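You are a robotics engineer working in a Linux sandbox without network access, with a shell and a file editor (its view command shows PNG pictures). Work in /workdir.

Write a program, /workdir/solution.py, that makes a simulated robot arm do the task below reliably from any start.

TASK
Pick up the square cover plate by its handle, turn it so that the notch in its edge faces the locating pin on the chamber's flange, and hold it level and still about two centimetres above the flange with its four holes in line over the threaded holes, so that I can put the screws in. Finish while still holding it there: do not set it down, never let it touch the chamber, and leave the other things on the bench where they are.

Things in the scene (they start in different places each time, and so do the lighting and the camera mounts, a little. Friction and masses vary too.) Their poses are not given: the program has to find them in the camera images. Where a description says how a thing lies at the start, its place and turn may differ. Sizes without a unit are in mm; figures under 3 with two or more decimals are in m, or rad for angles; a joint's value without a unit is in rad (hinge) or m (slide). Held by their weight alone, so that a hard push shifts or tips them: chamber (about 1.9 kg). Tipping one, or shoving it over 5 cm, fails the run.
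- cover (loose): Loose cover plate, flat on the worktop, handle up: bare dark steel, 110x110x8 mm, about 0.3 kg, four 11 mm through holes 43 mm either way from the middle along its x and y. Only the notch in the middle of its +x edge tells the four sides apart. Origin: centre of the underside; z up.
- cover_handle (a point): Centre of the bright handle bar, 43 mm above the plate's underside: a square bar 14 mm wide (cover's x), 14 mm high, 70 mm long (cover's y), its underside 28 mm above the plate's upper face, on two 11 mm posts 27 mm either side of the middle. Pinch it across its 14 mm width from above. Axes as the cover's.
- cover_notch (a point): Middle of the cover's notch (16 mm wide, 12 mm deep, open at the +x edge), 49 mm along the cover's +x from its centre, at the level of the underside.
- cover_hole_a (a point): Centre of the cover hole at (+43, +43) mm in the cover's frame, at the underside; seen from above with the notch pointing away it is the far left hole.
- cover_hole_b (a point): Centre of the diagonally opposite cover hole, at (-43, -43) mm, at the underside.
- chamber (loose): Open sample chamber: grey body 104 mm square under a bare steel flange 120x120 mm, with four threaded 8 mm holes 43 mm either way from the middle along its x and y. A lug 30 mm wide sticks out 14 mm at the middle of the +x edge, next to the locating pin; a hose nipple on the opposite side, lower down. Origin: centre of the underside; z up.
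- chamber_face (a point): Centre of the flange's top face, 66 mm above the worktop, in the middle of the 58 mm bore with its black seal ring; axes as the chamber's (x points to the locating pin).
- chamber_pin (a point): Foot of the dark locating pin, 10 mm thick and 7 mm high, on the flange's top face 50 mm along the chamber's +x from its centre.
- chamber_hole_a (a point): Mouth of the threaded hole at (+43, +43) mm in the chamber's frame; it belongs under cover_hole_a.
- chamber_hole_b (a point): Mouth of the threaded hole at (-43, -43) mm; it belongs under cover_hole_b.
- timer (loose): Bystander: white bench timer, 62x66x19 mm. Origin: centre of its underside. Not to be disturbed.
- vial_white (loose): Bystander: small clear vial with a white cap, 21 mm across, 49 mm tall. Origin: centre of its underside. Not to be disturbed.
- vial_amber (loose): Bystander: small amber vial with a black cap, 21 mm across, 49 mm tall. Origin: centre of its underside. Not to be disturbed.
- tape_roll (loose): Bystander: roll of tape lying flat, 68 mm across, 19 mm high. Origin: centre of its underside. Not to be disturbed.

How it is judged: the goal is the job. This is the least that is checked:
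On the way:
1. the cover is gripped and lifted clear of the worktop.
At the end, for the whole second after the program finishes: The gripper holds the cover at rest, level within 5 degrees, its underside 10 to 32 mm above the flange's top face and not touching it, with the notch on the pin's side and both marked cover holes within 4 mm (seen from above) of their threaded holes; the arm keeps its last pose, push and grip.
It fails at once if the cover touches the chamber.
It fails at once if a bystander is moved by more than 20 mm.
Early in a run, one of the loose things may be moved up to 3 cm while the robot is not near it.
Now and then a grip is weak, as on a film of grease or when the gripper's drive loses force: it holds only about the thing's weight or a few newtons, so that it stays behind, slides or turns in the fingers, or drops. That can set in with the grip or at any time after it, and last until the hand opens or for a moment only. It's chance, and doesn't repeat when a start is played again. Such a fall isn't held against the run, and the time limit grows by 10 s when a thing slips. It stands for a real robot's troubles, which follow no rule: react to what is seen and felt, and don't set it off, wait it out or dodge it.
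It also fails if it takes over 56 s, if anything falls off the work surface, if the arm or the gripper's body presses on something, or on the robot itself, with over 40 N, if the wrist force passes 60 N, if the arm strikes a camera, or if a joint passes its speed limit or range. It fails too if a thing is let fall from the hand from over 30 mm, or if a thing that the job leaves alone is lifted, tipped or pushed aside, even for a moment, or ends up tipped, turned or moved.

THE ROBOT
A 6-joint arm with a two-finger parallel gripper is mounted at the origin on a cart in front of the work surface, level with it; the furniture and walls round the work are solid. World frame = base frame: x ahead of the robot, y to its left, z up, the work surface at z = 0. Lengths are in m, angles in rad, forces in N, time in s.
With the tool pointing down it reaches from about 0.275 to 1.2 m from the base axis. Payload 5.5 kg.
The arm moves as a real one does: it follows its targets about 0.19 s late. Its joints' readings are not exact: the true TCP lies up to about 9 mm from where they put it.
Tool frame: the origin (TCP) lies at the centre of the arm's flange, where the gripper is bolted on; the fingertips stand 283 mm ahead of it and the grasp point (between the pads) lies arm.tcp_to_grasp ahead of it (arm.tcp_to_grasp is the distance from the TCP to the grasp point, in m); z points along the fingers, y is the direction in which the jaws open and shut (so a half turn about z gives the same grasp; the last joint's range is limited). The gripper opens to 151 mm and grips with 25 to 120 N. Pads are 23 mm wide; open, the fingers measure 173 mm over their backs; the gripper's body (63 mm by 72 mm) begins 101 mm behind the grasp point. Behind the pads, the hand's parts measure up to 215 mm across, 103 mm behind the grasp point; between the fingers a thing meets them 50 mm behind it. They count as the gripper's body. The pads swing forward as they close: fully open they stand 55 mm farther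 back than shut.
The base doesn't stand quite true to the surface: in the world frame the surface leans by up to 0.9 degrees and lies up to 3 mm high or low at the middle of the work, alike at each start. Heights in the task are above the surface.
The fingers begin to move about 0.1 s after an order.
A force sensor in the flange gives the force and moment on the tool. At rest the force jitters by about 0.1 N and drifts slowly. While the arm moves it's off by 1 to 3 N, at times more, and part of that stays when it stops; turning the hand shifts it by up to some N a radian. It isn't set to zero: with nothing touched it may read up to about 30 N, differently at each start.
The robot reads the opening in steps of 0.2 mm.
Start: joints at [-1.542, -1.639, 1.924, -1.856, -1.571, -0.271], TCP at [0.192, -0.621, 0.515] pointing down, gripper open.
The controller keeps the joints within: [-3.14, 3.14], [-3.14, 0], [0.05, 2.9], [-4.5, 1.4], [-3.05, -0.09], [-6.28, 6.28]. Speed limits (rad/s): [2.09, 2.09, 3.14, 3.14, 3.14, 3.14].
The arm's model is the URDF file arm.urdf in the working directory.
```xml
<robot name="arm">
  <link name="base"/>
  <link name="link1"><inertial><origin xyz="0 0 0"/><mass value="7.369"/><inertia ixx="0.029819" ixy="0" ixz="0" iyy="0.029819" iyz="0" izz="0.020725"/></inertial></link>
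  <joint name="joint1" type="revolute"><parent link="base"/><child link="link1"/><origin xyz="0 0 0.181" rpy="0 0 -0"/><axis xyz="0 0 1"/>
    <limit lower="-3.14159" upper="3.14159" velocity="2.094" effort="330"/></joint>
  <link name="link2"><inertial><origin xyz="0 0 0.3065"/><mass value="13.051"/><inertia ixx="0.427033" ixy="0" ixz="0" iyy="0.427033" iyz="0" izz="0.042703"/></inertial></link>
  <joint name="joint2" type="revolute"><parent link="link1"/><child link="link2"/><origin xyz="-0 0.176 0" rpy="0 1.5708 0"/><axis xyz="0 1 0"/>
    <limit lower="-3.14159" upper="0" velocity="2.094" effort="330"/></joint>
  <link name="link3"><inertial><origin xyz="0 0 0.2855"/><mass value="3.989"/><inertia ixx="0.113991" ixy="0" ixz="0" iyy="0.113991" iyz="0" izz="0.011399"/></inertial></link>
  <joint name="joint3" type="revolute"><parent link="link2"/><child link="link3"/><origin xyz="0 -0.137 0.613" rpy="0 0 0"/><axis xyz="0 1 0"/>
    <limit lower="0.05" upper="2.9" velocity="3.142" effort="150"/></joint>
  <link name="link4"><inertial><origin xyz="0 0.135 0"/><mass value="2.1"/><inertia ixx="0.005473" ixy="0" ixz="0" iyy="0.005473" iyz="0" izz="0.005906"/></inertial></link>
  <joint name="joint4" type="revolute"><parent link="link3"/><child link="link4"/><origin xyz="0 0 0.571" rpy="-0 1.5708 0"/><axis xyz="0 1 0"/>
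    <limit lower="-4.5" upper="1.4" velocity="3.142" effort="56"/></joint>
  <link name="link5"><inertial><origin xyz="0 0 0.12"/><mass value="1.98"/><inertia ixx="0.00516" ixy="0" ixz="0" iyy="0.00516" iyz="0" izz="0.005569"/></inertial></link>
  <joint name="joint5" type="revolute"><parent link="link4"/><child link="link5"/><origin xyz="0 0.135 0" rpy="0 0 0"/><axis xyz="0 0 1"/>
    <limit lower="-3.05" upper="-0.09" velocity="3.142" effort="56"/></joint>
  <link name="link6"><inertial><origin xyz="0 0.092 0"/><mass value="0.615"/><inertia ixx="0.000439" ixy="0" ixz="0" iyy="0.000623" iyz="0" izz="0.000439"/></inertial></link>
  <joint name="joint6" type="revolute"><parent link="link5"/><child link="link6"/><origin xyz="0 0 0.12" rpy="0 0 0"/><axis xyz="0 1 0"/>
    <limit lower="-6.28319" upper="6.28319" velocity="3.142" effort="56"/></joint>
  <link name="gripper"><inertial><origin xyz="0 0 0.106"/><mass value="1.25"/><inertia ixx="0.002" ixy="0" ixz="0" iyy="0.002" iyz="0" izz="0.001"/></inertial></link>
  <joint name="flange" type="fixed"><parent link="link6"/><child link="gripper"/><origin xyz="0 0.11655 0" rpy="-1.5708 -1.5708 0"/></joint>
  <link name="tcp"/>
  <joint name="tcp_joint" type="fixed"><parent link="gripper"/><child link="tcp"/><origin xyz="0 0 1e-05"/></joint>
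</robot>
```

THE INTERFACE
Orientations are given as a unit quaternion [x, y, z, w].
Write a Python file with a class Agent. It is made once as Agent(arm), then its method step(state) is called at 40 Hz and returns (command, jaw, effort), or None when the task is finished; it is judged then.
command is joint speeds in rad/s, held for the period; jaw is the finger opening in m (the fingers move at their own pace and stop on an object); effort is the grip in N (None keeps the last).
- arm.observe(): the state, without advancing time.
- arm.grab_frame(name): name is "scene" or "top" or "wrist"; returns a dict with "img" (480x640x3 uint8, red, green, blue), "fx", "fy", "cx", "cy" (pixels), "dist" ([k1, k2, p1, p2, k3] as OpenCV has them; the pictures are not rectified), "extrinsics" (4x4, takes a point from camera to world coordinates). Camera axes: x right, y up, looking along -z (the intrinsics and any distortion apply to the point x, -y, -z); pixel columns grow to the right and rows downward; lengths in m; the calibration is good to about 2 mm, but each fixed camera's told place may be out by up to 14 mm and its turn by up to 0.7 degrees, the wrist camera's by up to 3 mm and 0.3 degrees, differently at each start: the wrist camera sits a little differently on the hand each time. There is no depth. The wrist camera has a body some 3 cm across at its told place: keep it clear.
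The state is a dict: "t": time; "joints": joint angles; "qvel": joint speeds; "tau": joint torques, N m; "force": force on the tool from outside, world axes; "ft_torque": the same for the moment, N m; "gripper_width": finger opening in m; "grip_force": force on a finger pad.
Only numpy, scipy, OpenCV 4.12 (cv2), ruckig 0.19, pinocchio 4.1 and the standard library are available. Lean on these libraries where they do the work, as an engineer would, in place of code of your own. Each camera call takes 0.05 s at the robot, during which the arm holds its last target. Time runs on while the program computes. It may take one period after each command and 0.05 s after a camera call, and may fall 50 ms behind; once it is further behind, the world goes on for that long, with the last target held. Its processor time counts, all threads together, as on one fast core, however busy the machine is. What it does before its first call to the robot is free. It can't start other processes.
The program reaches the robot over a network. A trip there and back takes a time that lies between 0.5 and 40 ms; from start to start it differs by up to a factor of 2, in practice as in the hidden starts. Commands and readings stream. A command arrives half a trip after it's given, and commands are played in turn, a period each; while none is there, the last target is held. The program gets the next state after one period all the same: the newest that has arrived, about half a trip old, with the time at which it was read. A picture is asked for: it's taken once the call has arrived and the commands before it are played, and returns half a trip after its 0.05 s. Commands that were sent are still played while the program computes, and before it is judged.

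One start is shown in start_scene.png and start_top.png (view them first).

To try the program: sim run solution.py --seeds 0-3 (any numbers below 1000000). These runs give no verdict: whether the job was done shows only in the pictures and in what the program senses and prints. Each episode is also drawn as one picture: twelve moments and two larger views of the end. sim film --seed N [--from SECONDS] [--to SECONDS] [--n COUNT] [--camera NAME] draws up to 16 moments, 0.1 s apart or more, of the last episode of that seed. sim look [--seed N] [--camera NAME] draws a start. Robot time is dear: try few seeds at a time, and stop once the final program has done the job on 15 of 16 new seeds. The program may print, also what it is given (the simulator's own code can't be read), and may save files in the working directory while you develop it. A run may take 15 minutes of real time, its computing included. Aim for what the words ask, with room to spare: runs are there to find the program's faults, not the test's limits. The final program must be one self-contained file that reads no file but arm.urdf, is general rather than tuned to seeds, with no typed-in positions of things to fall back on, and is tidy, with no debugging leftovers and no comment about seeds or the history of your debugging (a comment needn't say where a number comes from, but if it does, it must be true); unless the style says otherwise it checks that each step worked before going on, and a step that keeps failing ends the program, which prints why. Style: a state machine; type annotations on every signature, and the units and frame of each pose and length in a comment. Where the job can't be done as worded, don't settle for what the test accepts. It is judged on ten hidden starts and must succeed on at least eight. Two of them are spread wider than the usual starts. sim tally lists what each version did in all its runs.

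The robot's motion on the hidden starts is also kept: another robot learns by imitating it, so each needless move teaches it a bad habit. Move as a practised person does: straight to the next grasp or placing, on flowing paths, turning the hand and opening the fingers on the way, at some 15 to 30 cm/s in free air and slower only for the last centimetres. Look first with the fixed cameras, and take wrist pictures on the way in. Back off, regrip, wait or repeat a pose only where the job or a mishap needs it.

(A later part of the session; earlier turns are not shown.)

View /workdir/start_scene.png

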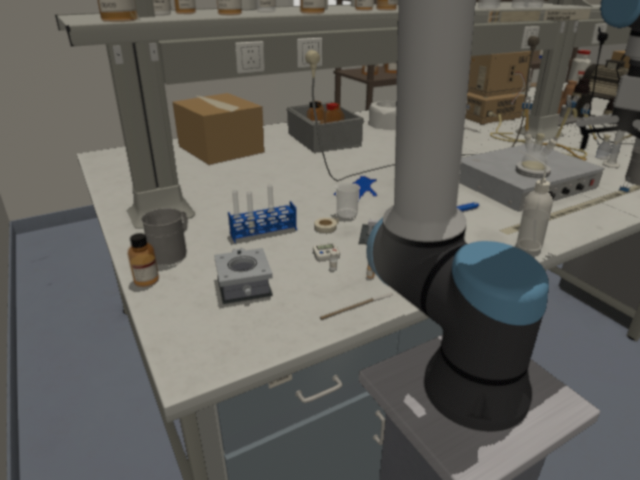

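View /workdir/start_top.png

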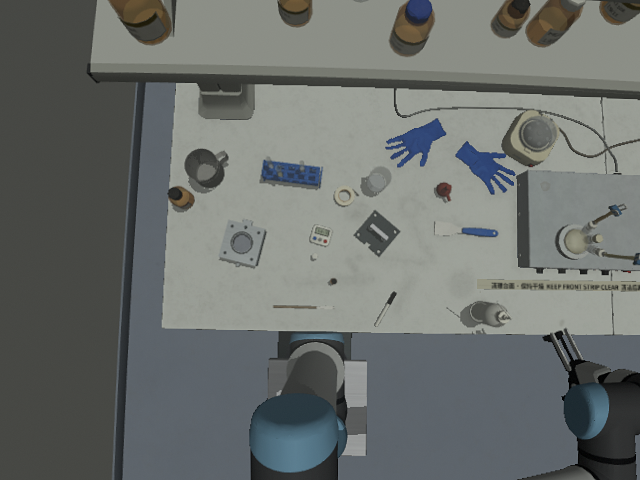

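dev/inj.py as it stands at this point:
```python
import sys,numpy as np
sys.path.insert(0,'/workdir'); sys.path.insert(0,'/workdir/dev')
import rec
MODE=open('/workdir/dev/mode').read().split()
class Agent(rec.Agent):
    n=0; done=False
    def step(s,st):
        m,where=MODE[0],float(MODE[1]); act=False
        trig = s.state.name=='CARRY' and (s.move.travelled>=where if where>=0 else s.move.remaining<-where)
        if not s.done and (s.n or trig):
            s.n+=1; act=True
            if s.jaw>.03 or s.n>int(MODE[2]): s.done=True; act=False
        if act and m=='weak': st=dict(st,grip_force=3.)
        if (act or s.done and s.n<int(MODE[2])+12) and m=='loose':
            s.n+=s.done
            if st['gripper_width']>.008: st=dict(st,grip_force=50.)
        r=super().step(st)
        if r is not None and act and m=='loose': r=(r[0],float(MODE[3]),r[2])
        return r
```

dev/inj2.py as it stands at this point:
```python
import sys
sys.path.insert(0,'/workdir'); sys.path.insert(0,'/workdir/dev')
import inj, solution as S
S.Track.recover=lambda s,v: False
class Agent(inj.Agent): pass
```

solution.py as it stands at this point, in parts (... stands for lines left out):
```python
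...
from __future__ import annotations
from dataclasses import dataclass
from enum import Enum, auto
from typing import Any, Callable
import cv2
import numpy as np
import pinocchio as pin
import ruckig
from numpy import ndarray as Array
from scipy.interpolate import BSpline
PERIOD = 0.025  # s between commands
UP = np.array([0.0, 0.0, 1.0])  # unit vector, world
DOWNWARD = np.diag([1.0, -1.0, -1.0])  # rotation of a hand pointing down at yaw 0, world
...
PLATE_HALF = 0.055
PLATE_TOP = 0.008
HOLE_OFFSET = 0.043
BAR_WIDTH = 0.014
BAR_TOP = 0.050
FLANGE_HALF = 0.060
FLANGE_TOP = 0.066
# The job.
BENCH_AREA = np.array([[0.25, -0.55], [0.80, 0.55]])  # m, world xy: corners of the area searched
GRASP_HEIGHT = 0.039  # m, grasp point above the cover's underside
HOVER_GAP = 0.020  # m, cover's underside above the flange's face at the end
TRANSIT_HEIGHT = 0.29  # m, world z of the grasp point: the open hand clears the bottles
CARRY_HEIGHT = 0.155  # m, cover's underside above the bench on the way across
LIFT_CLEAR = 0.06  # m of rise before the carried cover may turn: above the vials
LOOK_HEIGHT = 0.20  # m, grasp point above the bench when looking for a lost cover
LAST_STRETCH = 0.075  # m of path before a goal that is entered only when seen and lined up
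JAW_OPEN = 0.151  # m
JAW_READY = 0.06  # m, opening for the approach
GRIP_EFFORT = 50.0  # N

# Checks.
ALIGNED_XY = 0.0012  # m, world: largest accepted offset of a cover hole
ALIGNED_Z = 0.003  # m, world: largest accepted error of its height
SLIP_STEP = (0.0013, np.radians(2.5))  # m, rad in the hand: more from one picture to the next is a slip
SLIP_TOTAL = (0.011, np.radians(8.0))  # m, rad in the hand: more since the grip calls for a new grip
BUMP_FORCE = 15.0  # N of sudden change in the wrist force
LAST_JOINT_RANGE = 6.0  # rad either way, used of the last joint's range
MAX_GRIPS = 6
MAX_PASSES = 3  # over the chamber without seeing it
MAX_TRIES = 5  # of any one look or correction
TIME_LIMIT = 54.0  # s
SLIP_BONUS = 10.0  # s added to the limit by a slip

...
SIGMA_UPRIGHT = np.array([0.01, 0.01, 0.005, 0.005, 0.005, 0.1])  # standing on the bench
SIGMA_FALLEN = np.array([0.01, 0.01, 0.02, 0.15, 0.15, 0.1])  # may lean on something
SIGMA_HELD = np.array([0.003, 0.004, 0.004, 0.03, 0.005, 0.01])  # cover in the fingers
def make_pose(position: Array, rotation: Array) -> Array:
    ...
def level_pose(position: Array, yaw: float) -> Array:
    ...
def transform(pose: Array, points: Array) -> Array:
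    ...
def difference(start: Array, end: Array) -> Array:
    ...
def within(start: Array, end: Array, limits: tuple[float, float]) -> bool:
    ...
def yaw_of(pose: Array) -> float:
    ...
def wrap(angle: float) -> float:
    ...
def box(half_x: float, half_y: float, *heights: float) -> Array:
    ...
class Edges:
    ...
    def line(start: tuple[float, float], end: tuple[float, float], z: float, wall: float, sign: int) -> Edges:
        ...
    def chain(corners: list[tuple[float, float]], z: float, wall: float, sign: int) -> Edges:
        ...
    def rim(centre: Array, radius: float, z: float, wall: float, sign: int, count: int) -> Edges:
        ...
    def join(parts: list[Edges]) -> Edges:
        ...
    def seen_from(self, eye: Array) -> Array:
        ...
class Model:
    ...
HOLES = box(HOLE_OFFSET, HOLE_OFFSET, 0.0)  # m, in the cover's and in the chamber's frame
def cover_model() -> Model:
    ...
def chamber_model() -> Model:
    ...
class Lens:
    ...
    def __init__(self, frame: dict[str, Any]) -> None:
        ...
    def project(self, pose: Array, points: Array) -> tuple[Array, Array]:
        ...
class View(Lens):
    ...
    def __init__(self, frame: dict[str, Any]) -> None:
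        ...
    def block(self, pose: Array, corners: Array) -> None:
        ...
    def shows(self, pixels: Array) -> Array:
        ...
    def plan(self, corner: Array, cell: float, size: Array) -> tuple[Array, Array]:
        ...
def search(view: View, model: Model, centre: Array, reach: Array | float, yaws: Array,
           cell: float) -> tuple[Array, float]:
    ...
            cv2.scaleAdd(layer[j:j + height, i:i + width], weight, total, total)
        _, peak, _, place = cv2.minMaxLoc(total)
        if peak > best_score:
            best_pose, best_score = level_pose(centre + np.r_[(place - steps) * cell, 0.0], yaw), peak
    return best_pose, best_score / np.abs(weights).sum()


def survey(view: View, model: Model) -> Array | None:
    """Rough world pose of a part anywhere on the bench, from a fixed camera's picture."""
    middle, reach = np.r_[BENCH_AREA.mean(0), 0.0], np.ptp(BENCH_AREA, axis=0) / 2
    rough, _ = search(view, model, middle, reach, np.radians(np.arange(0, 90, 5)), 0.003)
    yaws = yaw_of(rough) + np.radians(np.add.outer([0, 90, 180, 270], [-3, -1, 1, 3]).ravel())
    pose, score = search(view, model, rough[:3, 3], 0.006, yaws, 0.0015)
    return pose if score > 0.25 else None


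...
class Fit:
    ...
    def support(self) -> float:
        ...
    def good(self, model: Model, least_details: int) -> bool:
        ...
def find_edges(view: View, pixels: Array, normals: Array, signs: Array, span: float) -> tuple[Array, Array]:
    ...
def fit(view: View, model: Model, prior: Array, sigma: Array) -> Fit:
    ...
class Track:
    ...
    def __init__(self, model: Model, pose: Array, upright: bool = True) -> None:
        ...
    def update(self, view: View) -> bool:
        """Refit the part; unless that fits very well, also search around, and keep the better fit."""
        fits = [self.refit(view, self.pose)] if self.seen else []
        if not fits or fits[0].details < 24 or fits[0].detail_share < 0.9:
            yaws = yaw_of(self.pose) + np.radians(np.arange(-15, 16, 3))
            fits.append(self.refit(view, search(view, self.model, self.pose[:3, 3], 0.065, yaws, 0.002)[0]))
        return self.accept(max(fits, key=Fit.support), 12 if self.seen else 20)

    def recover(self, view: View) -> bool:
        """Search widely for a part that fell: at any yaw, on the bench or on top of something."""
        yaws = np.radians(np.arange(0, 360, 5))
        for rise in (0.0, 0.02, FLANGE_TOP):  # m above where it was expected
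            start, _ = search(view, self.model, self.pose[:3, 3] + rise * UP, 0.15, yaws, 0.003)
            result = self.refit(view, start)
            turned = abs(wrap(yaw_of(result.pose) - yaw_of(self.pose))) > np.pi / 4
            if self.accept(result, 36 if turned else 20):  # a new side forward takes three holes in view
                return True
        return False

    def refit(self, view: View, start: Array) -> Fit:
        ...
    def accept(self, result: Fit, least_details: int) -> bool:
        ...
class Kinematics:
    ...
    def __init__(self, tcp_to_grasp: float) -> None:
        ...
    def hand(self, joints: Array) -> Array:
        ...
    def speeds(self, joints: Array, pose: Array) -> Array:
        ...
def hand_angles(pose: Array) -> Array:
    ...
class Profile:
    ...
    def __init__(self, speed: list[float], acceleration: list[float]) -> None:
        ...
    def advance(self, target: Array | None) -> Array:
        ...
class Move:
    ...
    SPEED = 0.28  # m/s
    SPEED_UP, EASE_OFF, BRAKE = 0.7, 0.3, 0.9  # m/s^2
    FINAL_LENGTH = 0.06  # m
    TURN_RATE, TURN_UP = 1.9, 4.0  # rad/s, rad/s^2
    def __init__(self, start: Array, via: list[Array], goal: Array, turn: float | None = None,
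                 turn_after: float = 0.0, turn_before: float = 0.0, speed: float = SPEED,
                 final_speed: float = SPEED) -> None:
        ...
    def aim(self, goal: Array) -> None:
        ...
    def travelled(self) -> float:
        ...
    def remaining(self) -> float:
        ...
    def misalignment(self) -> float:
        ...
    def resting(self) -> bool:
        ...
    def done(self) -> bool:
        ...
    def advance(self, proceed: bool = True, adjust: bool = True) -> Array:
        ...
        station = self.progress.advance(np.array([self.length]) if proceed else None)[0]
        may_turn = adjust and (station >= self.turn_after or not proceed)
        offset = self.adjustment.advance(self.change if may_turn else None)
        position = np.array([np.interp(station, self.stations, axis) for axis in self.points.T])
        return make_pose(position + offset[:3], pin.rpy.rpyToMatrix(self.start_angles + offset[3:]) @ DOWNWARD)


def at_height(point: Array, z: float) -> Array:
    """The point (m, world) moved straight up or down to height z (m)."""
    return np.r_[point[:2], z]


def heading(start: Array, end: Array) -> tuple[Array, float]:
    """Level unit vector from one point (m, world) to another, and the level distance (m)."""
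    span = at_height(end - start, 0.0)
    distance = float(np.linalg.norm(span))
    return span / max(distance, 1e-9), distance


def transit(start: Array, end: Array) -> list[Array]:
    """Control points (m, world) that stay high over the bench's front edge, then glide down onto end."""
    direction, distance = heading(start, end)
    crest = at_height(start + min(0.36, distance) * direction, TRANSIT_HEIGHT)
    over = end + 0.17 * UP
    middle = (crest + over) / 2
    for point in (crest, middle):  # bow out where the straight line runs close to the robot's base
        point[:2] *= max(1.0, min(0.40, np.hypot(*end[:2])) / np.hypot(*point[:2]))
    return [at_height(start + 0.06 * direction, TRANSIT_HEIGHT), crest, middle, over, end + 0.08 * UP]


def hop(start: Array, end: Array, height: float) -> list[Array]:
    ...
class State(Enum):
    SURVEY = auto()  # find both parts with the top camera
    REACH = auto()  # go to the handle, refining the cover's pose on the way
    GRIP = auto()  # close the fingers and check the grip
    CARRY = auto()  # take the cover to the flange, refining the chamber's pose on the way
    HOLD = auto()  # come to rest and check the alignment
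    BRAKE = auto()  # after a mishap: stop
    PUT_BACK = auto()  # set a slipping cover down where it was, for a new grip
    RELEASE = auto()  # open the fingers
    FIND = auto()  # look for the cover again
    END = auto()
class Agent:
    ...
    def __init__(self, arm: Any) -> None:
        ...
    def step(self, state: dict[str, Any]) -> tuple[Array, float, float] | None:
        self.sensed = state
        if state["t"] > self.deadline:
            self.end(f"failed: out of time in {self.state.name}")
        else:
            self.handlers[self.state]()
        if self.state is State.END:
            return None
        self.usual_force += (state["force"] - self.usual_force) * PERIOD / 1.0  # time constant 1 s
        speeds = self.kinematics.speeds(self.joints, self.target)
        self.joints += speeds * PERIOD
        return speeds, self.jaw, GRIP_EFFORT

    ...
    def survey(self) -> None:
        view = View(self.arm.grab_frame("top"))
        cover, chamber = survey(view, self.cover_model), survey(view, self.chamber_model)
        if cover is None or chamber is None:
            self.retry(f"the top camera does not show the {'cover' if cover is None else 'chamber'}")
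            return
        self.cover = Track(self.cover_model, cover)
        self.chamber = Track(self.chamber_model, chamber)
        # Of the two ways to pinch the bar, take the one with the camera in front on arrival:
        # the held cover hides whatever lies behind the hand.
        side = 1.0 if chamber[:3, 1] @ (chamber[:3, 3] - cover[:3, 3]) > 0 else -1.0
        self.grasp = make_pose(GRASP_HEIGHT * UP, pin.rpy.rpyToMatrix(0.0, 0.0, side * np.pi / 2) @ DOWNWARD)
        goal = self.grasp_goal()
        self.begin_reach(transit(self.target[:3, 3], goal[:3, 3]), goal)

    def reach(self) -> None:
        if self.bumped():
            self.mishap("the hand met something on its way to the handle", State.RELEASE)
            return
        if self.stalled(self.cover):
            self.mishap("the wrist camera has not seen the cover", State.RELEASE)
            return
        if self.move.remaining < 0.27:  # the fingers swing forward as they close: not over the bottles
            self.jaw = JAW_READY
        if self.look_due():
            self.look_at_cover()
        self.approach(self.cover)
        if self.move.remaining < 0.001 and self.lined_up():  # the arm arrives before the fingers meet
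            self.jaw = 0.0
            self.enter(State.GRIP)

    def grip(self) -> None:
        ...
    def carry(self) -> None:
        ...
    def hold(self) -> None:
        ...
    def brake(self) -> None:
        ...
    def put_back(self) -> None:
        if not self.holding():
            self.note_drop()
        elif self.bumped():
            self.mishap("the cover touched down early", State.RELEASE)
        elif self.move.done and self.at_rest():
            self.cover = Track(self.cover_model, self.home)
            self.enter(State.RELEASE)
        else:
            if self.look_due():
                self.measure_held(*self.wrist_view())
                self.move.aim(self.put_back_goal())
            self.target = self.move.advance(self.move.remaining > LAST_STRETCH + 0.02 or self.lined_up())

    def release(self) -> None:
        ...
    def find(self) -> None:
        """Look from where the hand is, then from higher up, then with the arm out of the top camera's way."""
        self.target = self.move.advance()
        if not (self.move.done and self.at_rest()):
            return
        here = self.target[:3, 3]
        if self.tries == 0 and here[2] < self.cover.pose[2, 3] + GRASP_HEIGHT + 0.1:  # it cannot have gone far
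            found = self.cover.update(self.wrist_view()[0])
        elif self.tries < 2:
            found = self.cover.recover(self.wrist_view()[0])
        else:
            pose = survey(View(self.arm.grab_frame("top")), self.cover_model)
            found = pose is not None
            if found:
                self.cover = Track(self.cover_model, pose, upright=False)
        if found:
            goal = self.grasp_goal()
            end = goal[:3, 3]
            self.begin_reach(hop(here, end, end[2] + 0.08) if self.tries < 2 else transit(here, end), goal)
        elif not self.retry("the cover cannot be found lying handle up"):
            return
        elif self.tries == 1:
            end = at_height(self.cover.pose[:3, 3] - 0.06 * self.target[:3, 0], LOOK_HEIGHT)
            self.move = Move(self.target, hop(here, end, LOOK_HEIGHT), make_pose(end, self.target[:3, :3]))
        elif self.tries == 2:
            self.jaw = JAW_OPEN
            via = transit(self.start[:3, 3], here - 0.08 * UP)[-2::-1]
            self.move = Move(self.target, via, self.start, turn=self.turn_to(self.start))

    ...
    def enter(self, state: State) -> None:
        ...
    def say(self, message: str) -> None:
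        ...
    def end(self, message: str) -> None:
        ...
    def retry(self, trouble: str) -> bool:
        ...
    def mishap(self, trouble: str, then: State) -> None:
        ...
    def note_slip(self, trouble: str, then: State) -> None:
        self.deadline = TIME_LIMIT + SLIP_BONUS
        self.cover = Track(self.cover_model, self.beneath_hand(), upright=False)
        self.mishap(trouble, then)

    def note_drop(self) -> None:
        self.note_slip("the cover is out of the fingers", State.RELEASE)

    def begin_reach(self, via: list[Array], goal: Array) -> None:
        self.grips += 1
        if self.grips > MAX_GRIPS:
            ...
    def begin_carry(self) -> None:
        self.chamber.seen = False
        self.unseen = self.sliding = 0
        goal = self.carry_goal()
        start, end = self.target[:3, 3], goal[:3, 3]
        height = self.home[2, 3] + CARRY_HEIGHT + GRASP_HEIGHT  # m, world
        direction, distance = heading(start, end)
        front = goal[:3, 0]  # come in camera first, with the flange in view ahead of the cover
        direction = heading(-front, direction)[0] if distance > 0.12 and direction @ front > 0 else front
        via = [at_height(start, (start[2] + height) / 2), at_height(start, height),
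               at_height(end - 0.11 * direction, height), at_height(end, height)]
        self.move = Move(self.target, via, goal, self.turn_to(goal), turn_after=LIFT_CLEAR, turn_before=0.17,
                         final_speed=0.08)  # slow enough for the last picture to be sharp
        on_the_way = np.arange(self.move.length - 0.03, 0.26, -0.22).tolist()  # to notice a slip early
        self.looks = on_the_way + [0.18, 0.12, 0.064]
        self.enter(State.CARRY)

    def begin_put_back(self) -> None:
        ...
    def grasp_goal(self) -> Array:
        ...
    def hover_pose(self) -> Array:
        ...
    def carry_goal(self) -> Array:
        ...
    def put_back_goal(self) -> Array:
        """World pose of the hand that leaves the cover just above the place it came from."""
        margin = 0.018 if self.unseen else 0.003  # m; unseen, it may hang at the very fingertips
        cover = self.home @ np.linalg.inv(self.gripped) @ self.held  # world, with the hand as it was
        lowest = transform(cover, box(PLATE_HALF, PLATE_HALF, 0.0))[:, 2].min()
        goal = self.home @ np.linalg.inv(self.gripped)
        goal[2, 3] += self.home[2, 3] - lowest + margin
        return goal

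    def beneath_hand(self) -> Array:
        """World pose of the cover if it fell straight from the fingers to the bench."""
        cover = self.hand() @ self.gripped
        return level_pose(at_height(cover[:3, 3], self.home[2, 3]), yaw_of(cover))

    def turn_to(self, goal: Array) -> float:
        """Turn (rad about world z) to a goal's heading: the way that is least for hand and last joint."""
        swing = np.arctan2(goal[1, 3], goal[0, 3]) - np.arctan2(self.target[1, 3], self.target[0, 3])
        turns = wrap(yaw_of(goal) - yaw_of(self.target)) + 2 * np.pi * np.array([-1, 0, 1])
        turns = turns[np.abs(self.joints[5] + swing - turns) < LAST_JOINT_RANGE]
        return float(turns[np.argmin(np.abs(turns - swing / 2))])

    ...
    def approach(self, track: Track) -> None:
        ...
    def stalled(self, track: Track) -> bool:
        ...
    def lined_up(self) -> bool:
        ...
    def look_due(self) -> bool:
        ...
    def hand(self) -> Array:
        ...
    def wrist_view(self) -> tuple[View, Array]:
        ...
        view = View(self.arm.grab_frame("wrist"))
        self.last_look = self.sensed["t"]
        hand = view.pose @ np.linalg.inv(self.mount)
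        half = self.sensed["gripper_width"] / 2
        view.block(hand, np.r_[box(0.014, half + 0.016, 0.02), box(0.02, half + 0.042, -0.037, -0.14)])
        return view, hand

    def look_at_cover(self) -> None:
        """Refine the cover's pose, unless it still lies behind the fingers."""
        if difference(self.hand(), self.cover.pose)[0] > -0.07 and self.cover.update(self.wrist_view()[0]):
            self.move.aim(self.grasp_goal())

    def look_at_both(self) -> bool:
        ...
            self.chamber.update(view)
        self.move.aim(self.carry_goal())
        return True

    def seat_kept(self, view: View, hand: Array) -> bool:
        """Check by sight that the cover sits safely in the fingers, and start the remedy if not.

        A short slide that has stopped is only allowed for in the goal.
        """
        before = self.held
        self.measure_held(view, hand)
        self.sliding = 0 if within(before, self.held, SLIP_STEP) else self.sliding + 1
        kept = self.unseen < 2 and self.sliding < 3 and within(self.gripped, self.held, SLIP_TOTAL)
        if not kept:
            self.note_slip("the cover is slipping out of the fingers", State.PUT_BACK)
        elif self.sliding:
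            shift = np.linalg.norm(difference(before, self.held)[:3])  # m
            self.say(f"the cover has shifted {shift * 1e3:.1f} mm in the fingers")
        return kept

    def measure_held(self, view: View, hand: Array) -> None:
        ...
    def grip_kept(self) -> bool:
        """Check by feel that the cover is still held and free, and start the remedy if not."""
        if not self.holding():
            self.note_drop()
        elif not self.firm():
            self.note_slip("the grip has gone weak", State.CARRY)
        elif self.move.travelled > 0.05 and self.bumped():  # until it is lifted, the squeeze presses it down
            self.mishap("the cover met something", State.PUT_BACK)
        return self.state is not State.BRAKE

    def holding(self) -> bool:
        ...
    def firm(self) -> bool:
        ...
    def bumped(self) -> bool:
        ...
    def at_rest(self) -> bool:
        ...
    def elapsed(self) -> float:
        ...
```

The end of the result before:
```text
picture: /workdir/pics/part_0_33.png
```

```bash
cd /workdir; python3 - <<'E'
s=open('solution.py').read()
def R(a,b,n=1):
    global s
    assert s.count(a)==n,(s.count(a),a); s=s.replace(a,b)
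R('''    def recover(self, view: View) -> bool:
        """Search widely for a part that fell: at any yaw, on the bench or on top of something."""
        yaws = np.radians(np.arange(0, 360, 5))
        for rise in (0.0, 0.02, FLANGE_TOP):  # m above where it was expected
            start, _ = search(view, self.model, self.pose[:3, 3] + rise * UP, 0.15, yaws, 0.003)
''','''    def recover(self, view: View, heights: Array) -> bool:
        """Search widely for a part that fell: at any yaw, and at these heights (m, world), likeliest first."""
        yaws = np.radians(np.arange(0, 360, 5))
        for z in sorted(heights, key=lambda height: abs(height - self.pose[2, 3])):
            start, _ = search(view, self.model, at_height(self.pose[:3, 3], z), 0.15, yaws, 0.003)
''')
a=s.index("def at_height"); b=s.index("def transit")
blk=s[a:b]; s=s[:a]+s[b:]; R("def box(",blk+"def box(")
R("score > 0.25","score > 0.35")
R('''            found = self.cover.recover(self.wrist_view()[0])
        else:
            pose = survey(View(self.arm.grab_frame("top")), self.cover_model)
            found = pose is not None
            if found:
                self.cover = Track(self.cover_model, pose, upright=False)
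''','''            found = self.cover.recover(self.wrist_view()[0], self.chamber.pose[2, 3] + LANDINGS)
        else:
            found = self.survey_again()
''')
R("end = at_height(self.cover.pose[:3, 3] - 0.06 * self.target[:3, 0], LOOK_HEIGHT)","end = self.cover.pose[:3, 3] - 0.06 * self.target[:3, 0] + LOOK_HEIGHT * UP")
R("hop(here, end, LOOK_HEIGHT)","hop(here, end, end[2])")
R("# m, grasp point above the bench when looking for a lost cover","# m, grasp point above where a lost cover should lie, to look for it\nLANDINGS = np.array([0.0, 0.02, FLANGE_TOP])  # m above the bench at which a fallen cover may lie")
R('''        self.deadline = TIME_LIMIT + SLIP_BONUS
        self.cover = Track(self.cover_model, self.beneath_hand(), upright=False)
        self.mishap(trouble, then)
''','''        self.deadline = TIME_LIMIT + SLIP_BONUS
        self.expect_fallen(self.hand() @ self.gripped)
        self.mishap(trouble, then)

    def note_bump(self, trouble: str, then: State) -> None:
        """Take the target back to where the hand is, so that the trailing arm does not press on."""
        self.target = self.hand()
        self.move = Move(self.target, [], self.target)
        self.mishap(trouble, then)
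''')
a=s.index("    def beneath_hand"); b=s.index("    def turn_to")
s=s[:a]+s[b:]
R('''    def look_at_cover(''','''    def expect_fallen(self, cover: Array) -> None:
        """Expect the cover straight below a world pose: on the flange if it is over it, else on the bench."""
        chamber = self.chamber.pose[:3, 3]  # m, world
        z = chamber[2] + (FLANGE_TOP if heading(cover[:3, 3], chamber)[1] < FLANGE_HALF + 0.01 else 0.0)
        self.cover = Track(self.cover_model, level_pose(at_height(cover[:3, 3], z), yaw_of(cover)), upright=False)

    def survey_again(self) -> bool:
        """Find a lost cover with the top camera."""
        view = View(self.arm.grab_frame("top"))
        pose = survey(view, self.cover_model)
        if pose is not None:
            self.expect_fallen(pose)
            ray = view.pose[:3, 3] - pose[:3, 3]  # m, world: lying higher, it is nearer along this ray
            self.cover.pose[:2, 3] += ray[:2] / ray[2] * self.cover.pose[2, 3]
        return pose is not None

    def look_at_cover(''')
R('self.mishap("the hand met something on','self.note_bump("the hand met something on')
R('self.mishap("the cover met something"','self.note_bump("the cover met something"')
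R('''        elif self.bumped():
            self.mishap("the cover touched down early", State.RELEASE)
''','''        elif self.move.remaining < 0.03 and self.bumped():
            self.expect_fallen(self.home)
            self.note_bump("the cover touched down early", State.RELEASE)
''')
R('''        direction = heading(-front, direction)[0] if distance > 0.12 and direction @ front > 0 else front
''','''        doubles_back = distance < 0.12 or direction @ front < 0
        direction = front if doubles_back else heading(-front, direction)[0]
''')
R('''turn_before=0.17,
                         final_speed=0.08)  # slow enough for the last picture to be sharp''','''turn_before=0.17,
                         speed=0.15 if doubles_back else Move.SPEED, final_speed=SHARP_SPEED)''')
R("JAW_OPEN = 0.151","SHARP_SPEED = 0.08  # m/s over the flange: slow enough for the last picture to be sharp\nJAW_OPEN = 0.151")
R('''        self.usual_force += (state["force"] - self.usual_force) * PERIOD / 1.0  # time constant 1 s''','''        self.usual_force += (state["force"] - self.usual_force) * PERIOD / FORCE_MEMORY''')
R("LAST_JOINT_RANGE = ","FORCE_MEMORY = 1.0  # s over which the usual wrist force is averaged\nLAST_JOINT_RANGE = ")
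R("def survey(view","def locate(view"); R("= survey(view, self.cover_model), survey(view,","= locate(view, self.cover_model), locate(view,"); R("pose = survey(view","pose = locate(view")
R("        A short slide that has stopped is only allowed for in the goal.","        A short slide that has stopped needs no new grip: the goal follows the measured seat.")
R('''        cover = self.home @ np.linalg.inv(self.gripped) @ self.held  # world, with the hand as it was
        lowest = transform(cover, box(PLATE_HALF, PLATE_HALF, 0.0))[:, 2].min()
        goal = self.home @ np.linalg.inv(self.gripped)
''','''        goal = self.home @ np.linalg.inv(self.gripped)
        lowest = transform(goal @ self.held, box(PLATE_HALF, PLATE_HALF, 0.0))[:, 2].min()  # m, world
''')
R('''        for z in sorted(heights, key=lambda height: abs(height - self.pose[2, 3])):''','''        for z in heights[np.argsort(np.abs(heights - self.pose[2, 3]))]:''')
open('solution.py','w').write(s)
E
sed -i 's/lambda s,v: False/lambda s,v,h: False/' dev/inj2.py
echo "loose -0.015 14 0.018" > dev/mode; sim run dev/inj.py --seeds 33; echo "loose -0.03 40 0.02" > dev/mode; sim run dev/inj.py --seeds 35; python3 dev/show.py -2 -1
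```

View /workdir/m.png

```text
seed 33: ran (22.88 s)
  peaks (forces smoothed over 0.04 s; joint_speed as a share of its limit): {'wrist_N': 44.55, 'joint_speed': 0.54}
  printed:
    4.4 s: the grip has gone weak
    4.9 s: the cover is out of the fingers
    6.8 s: the grip has gone weak
    7.3 s: the cover is out of the fingers
    12.3 s: the cover met something
    21.5 s: holding the cover 19.9 mm above the flange, holes within 0.4 mm
    /workdir/data/r_1799223495.019.pkl
seed 33 drawn, picture: /workdir/pics/film_29_33.png
1 run
seed 35: ran (20.73 s)
  peaks (forces smoothed over 0.04 s; joint_speed as a share of its limit): {'wrist_N': 12.38, 'joint_speed': 0.46}
  printed:
    4.5 s: the cover is slipping out of the fingers
    4.6 s: the cover is out of the fingers
    10.8 s: the cover is slipping out of the fingers
    19.4 s: holding the cover 19.9 mm above the flange, holes within 0.3 mm
    /workdir/data/r_1799223635.697.pkl
seed 35 drawn, picture: /workdir/pics/film_30_35.png
1 run
data/r_1799223495.019.pkl
[('REACH', 0.05), ('GRIP', 3.72), ('CARRY', 4.14), ('BRAKE', 4.42), ('RELEASE', 4.87), ('FIND', 5.37), ('REACH', 5.39), ('GRIP', 6.1), ('CARRY', 6.53), ('BRAKE', 6.78), ('PUT_BACK', 7.2), ('BRAKE', 7.28), ('RELEASE', 7.3), ('FIND', 7.8), ('REACH', 7.83), ('GRIP', 8.48), ('CARRY', 8.91), ('HOLD', 12.28), ('BRAKE', 12.3), ('PUT_BACK', 12.32), ('RELEASE', 16.28), ('FIND', 16.73), ('REACH', 16.76), ('GRIP', 17.36), ('CARRY', 17.78), ('HOLD', 21.15), ('END', 21.52)] cpu [0.061 0.067 0.07  0.243]
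  2.46 REACH  co 0.98 0.62  24 [ 638.2 -171.6    5.3   -0.    -0.1   57.8] 
  2.81 REACH  co 0.90 0.92  24 [ 638.2 -170.2    7.2   -0.    -0.2   58.1] 
  3.16 REACH  co 0.92 1.00  24 [ 637.2 -170.7    5.9   -0.    -0.1   58.1] 
  4.14 GRIP   co 0.97 1.00  24 [ -0.1   0.5  38.6 180.   -0.   90.2] held
  4.14 GRIP   co 0.98 1.00  24 [ -0.1   0.5  38.3 179.4  -0.   90.2] held
  5.39 FIND   co 0.95 0.96  24 [ 637.9 -170.5    7.5   -0.8    0.3   57.8] 
  5.39 FIND   co 0.95 0.96  24 [ 637.9 -170.5    7.5   -0.9    0.2   57.8] 
  6.53 GRIP   co 0.97 1.00  24 [  0.    0.5  39.8 179.   -0.4  90.2] held
  6.53 GRIP   co 0.97 1.00  24 [  0.    0.5  39.8 179.   -0.4  90.2] held
  6.53 GRIP   co 0.98 1.00  24 [  0.1   0.5  39.8 179.2  -0.   90.1] held
  7.20 BRAKE  co 0.58 0.33  24 [ 634.6 -171.1   26.5   -1.5    0.    57.6] 
  7.20 BRAKE  co 0.97 1.00  24 [ 638.2 -170.2    8.2   -1.2    0.1   57.6] 
  7.83 FIND   co 0.93 1.00  24 [ 638.3 -170.2    7.6   -0.8   -0.5   57.7] 
  7.83 FIND   co 0.93 1.00  24 [ 638.3 -170.2    7.6   -0.8   -0.5   57.7] 
  8.91 GRIP   co 0.97 1.00  24 [ -0.1   0.5  39.8 178.8  -0.4  90.2] held
  8.91 GRIP   co 0.97 1.00  24 [ -0.1   0.5  39.8 178.8  -0.4  90.2] held
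  8.91 GRIP   co 0.98 1.00  24 [  0.1   0.5  39.8 179.2  -0.   90.2] held
  9.51 CARRY  co 0.98 1.00  24 [ -0.    0.5  39.9 179.   -0.   90.2] held
  10.38 CARRY  co 0.97 0.92  24 [ -0.2   0.5  40.  179.   -0.1  90.2] held
  10.92 CARRY  co 1.00 1.00  24 [ -0.2   0.5  39.9 178.7  -0.1  90.2] held
  10.92 CARRY  ch 0.57 0.90  81 [580.9 233.    4.1   0.    0.  -14.9] 
  11.19 CARRY  co 1.00 0.96  24 [ -0.2   0.6  39.9 178.8  -0.1  90.2] held
  11.19 CARRY  ch 0.85 0.98  88 [580.8 232.7   4.7  -0.   -0.  -14.9] 
  11.57 CARRY  co 0.97 0.83  24 [ -0.1   0.6  39.9 178.9  -0.1  90.2] held
  11.57 CARRY  ch 0.96 1.00  41 [580.7 233.2   4.9  -0.   -0.  -14.8] 
  12.32 BRAKE  co 0.74 0.29  24 [582.9 233.1  82.5  -0.1  -0.1 -13.3] 
  15.00 PUT_BACK co 0.94 1.00  24 [ -1.2   1.2  66.3 178.2   0.2  89.9] held
  16.76 FIND   co 0.99 1.00  24 [ 638.5 -170.1    7.1   -0.     0.    58.7] 
  17.78 GRIP   co 0.97 1.00  24 [  0.1   0.4  39.7 180.   -0.   90.2] held
  17.78 GRIP   co 0.97 1.00  24 [  0.    0.5  39.4 179.2  -0.   90.1] held
  18.38 CARRY  co 0.98 1.00  24 [ -0.    0.5  39.2 178.9  -0.   90.2] held
  19.27 CARRY  co 1.00 0.96  24 [ -0.1   0.5  39.4 178.9  -0.1  90.2] held
  19.77 CARRY  co 0.98 1.00  24 [ -0.2   0.5  39.4 178.8  -0.1  90.2] held
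  19.77 CARRY  ch 0.62 0.91  76 [581.  233.1   4.3   0.   -0.  -15. ] 
  20.05 CARRY  co 0.98 1.00  24 [ -0.1   0.5  39.5 178.9  -0.1  90.2] held
  20.05 CARRY  ch 0.91 0.97  93 [580.8 232.8   4.5  -0.   -0.  -14.9] 
  20.45 CARRY  co 0.97 0.83  24 [ -0.1   0.5  39.4 178.8  -0.1  90.2] held
  20.45 CARRY  ch 0.96 1.00  44 [580.5 232.9   4.8  -0.   -0.  -14.8] 
  21.52 HOLD   co 0.92 0.75  24 [ -0.1   0.5  39.3 179.   -0.1  90.2] held
data/r_1799223635.697.pkl
[('REACH', 0.05), ('GRIP', 3.48), ('CARRY', 3.91), ('BRAKE', 4.52), ('RELEASE', 5.04), ('FIND', 5.54), ('REACH', 5.57), ('GRIP', 6.84), ('CARRY', 7.27), ('HOLD', 10.46), ('BRAKE', 10.83), ('PUT_BACK', 10.91), ('RELEASE', 14.34), ('FIND', 14.77), ('REACH', 14.79), ('GRIP', 15.34), ('CARRY', 15.77), ('HOLD', 19.01), ('END', 19.38)] cpu [0.063 0.082 0.17  0.249]
  2.21 REACH  co 0.93 0.98  48 [ 528.7 -199.     6.3    0.    -0.3  -78.4] 
  2.56 REACH  co 0.92 0.96  48 [ 529.  -198.1    6.4    0.1   -0.2  -78.6] 
  2.93 REACH  co 0.98 0.96  24 [ 528.6 -197.7    5.8    0.    -0.2  -78.6] 
  3.91 GRIP   co 0.92 0.88  24 [ -0.5   1.7  39.6 180.    0.1  90.1] held
  3.91 GRIP   co 0.92 0.88  24 [ -0.5   1.7  39.6 180.    0.1  90.1] held
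  3.91 GRIP   co 0.94 0.88  24 [  -0.5    1.7   39.7 -179.9    0.1   90.1] held
  4.52 CARRY  co 0.51 0.29  24 [   3.8   -2.4   41.8 -180.     0.1   89.9] held
  4.52 CARRY  co 0.95 0.92  24 [ -0.3   1.8  69.  179.6   0.2  90. ] held
  5.57 FIND   co 0.99 0.83  24 [ 517.5 -143.     5.7    0.9   -0.7  -79.1] 
  5.57 FIND   co 0.99 0.83  24 [ 517.5 -143.     5.7    0.9   -0.7  -79.1] 
  6.29 REACH  co 0.90 0.96  24 [ 516.8 -142.8    5.2    0.7   -0.7  -79. ] 
  6.29 REACH  co 0.90 0.96  24 [ 516.8 -142.8    5.2    0.7   -0.7  -79. ] 
  7.27 GRIP   co 0.95 0.92  24 [  -0.4    1.7   39.4 -179.7    0.7   90. ] held
  7.27 GRIP   co 0.95 0.92  24 [  -0.4    1.7   39.4 -179.8    0.7   90. ] held
  7.27 GRIP   co 0.95 0.92  24 [  -0.5    1.6   39.5 -179.9    0.1   90.1] held
  7.88 CARRY  co 1.00 0.88  24 [  -0.6    1.5   39.5 -179.7    0.1   89.9] held
  9.00 CARRY  co 0.95 1.00  24 [  -0.5    1.5   39.2 -179.7    0.1   89.9] held
  9.00 CARRY  ch 0.98 1.00  75 [493.8 154.3   3.   -0.1  -0.   25.2] 
  9.38 CARRY  co 0.98 0.96  24 [  -0.6    1.4   39.6 -179.6    0.    89.9] held
  9.38 CARRY  ch 0.78 1.00 100 [494.5 155.4   3.4  -0.1  -0.   25.2] 
  9.73 CARRY  co 0.97 0.96  24 [  -0.5    1.4   39.6 -179.6    0.    89.9] held
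  9.73 CARRY  ch 0.96 1.00  44 [494.5 156.2   2.7   0.    0.   25.1] 
  10.83 HOLD   co 0.78 0.50  24 [  -0.4    0.8   51.  -179.9   -0.1   90.2] held
  10.91 BRAKE  co 0.93 0.88  24 [495.6 155.2  69.6  -0.8   0.1  24.7] 
  13.33 PUT_BACK co 0.96 1.00  24 [ -1.7   1.4  60.8 179.5   0.   90. ] held
  14.79 FIND   co 0.97 0.83  24 [ 527.5 -199.5    5.9    0.    -0.1  -78.7] 
  15.77 GRIP   co 0.94 0.92  24 [ -0.2   1.7  39.7 180.    0.1  90.1] held
  15.77 GRIP   co 0.94 0.92  24 [ -0.2   1.7  39.6 179.8   0.1  90.1] held
  16.37 CARRY  co 1.00 0.88  24 [ -0.3   1.5  39.6 180.    0.2  89.9] held
  17.24 CARRY  co 0.92 1.00  24 [  -0.2    1.5   39.6 -179.8    0.1   89.8] held
  17.60 CARRY  co 0.97 0.83  24 [  -0.3    1.4   39.7 -179.8    0.1   89.9] held
  17.60 CARRY  ch 1.00 1.00  96 [494.  154.4   3.3  -0.1  -0.   25. ] 
  17.88 CARRY  co 0.91 1.00  24 [  -0.3    1.4   40.  -179.5    0.1   89.9] held
  17.88 CARRY  ch 0.79 1.00 102 [494.4 155.3   3.4  -0.1  -0.   25.1] 
  18.27 CARRY  co 0.97 0.92  24 [  -0.2    1.4   39.8 -179.6    0.1   89.9] held
  18.27 CARRY  ch 1.00 1.00  46 [494.3 156.6   3.1  -0.   -0.   25.1] 
  19.38 HOLD   co 0.94 0.83  24 [  -0.2    1.5   39.8 -179.1    0.    89.9] held
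```

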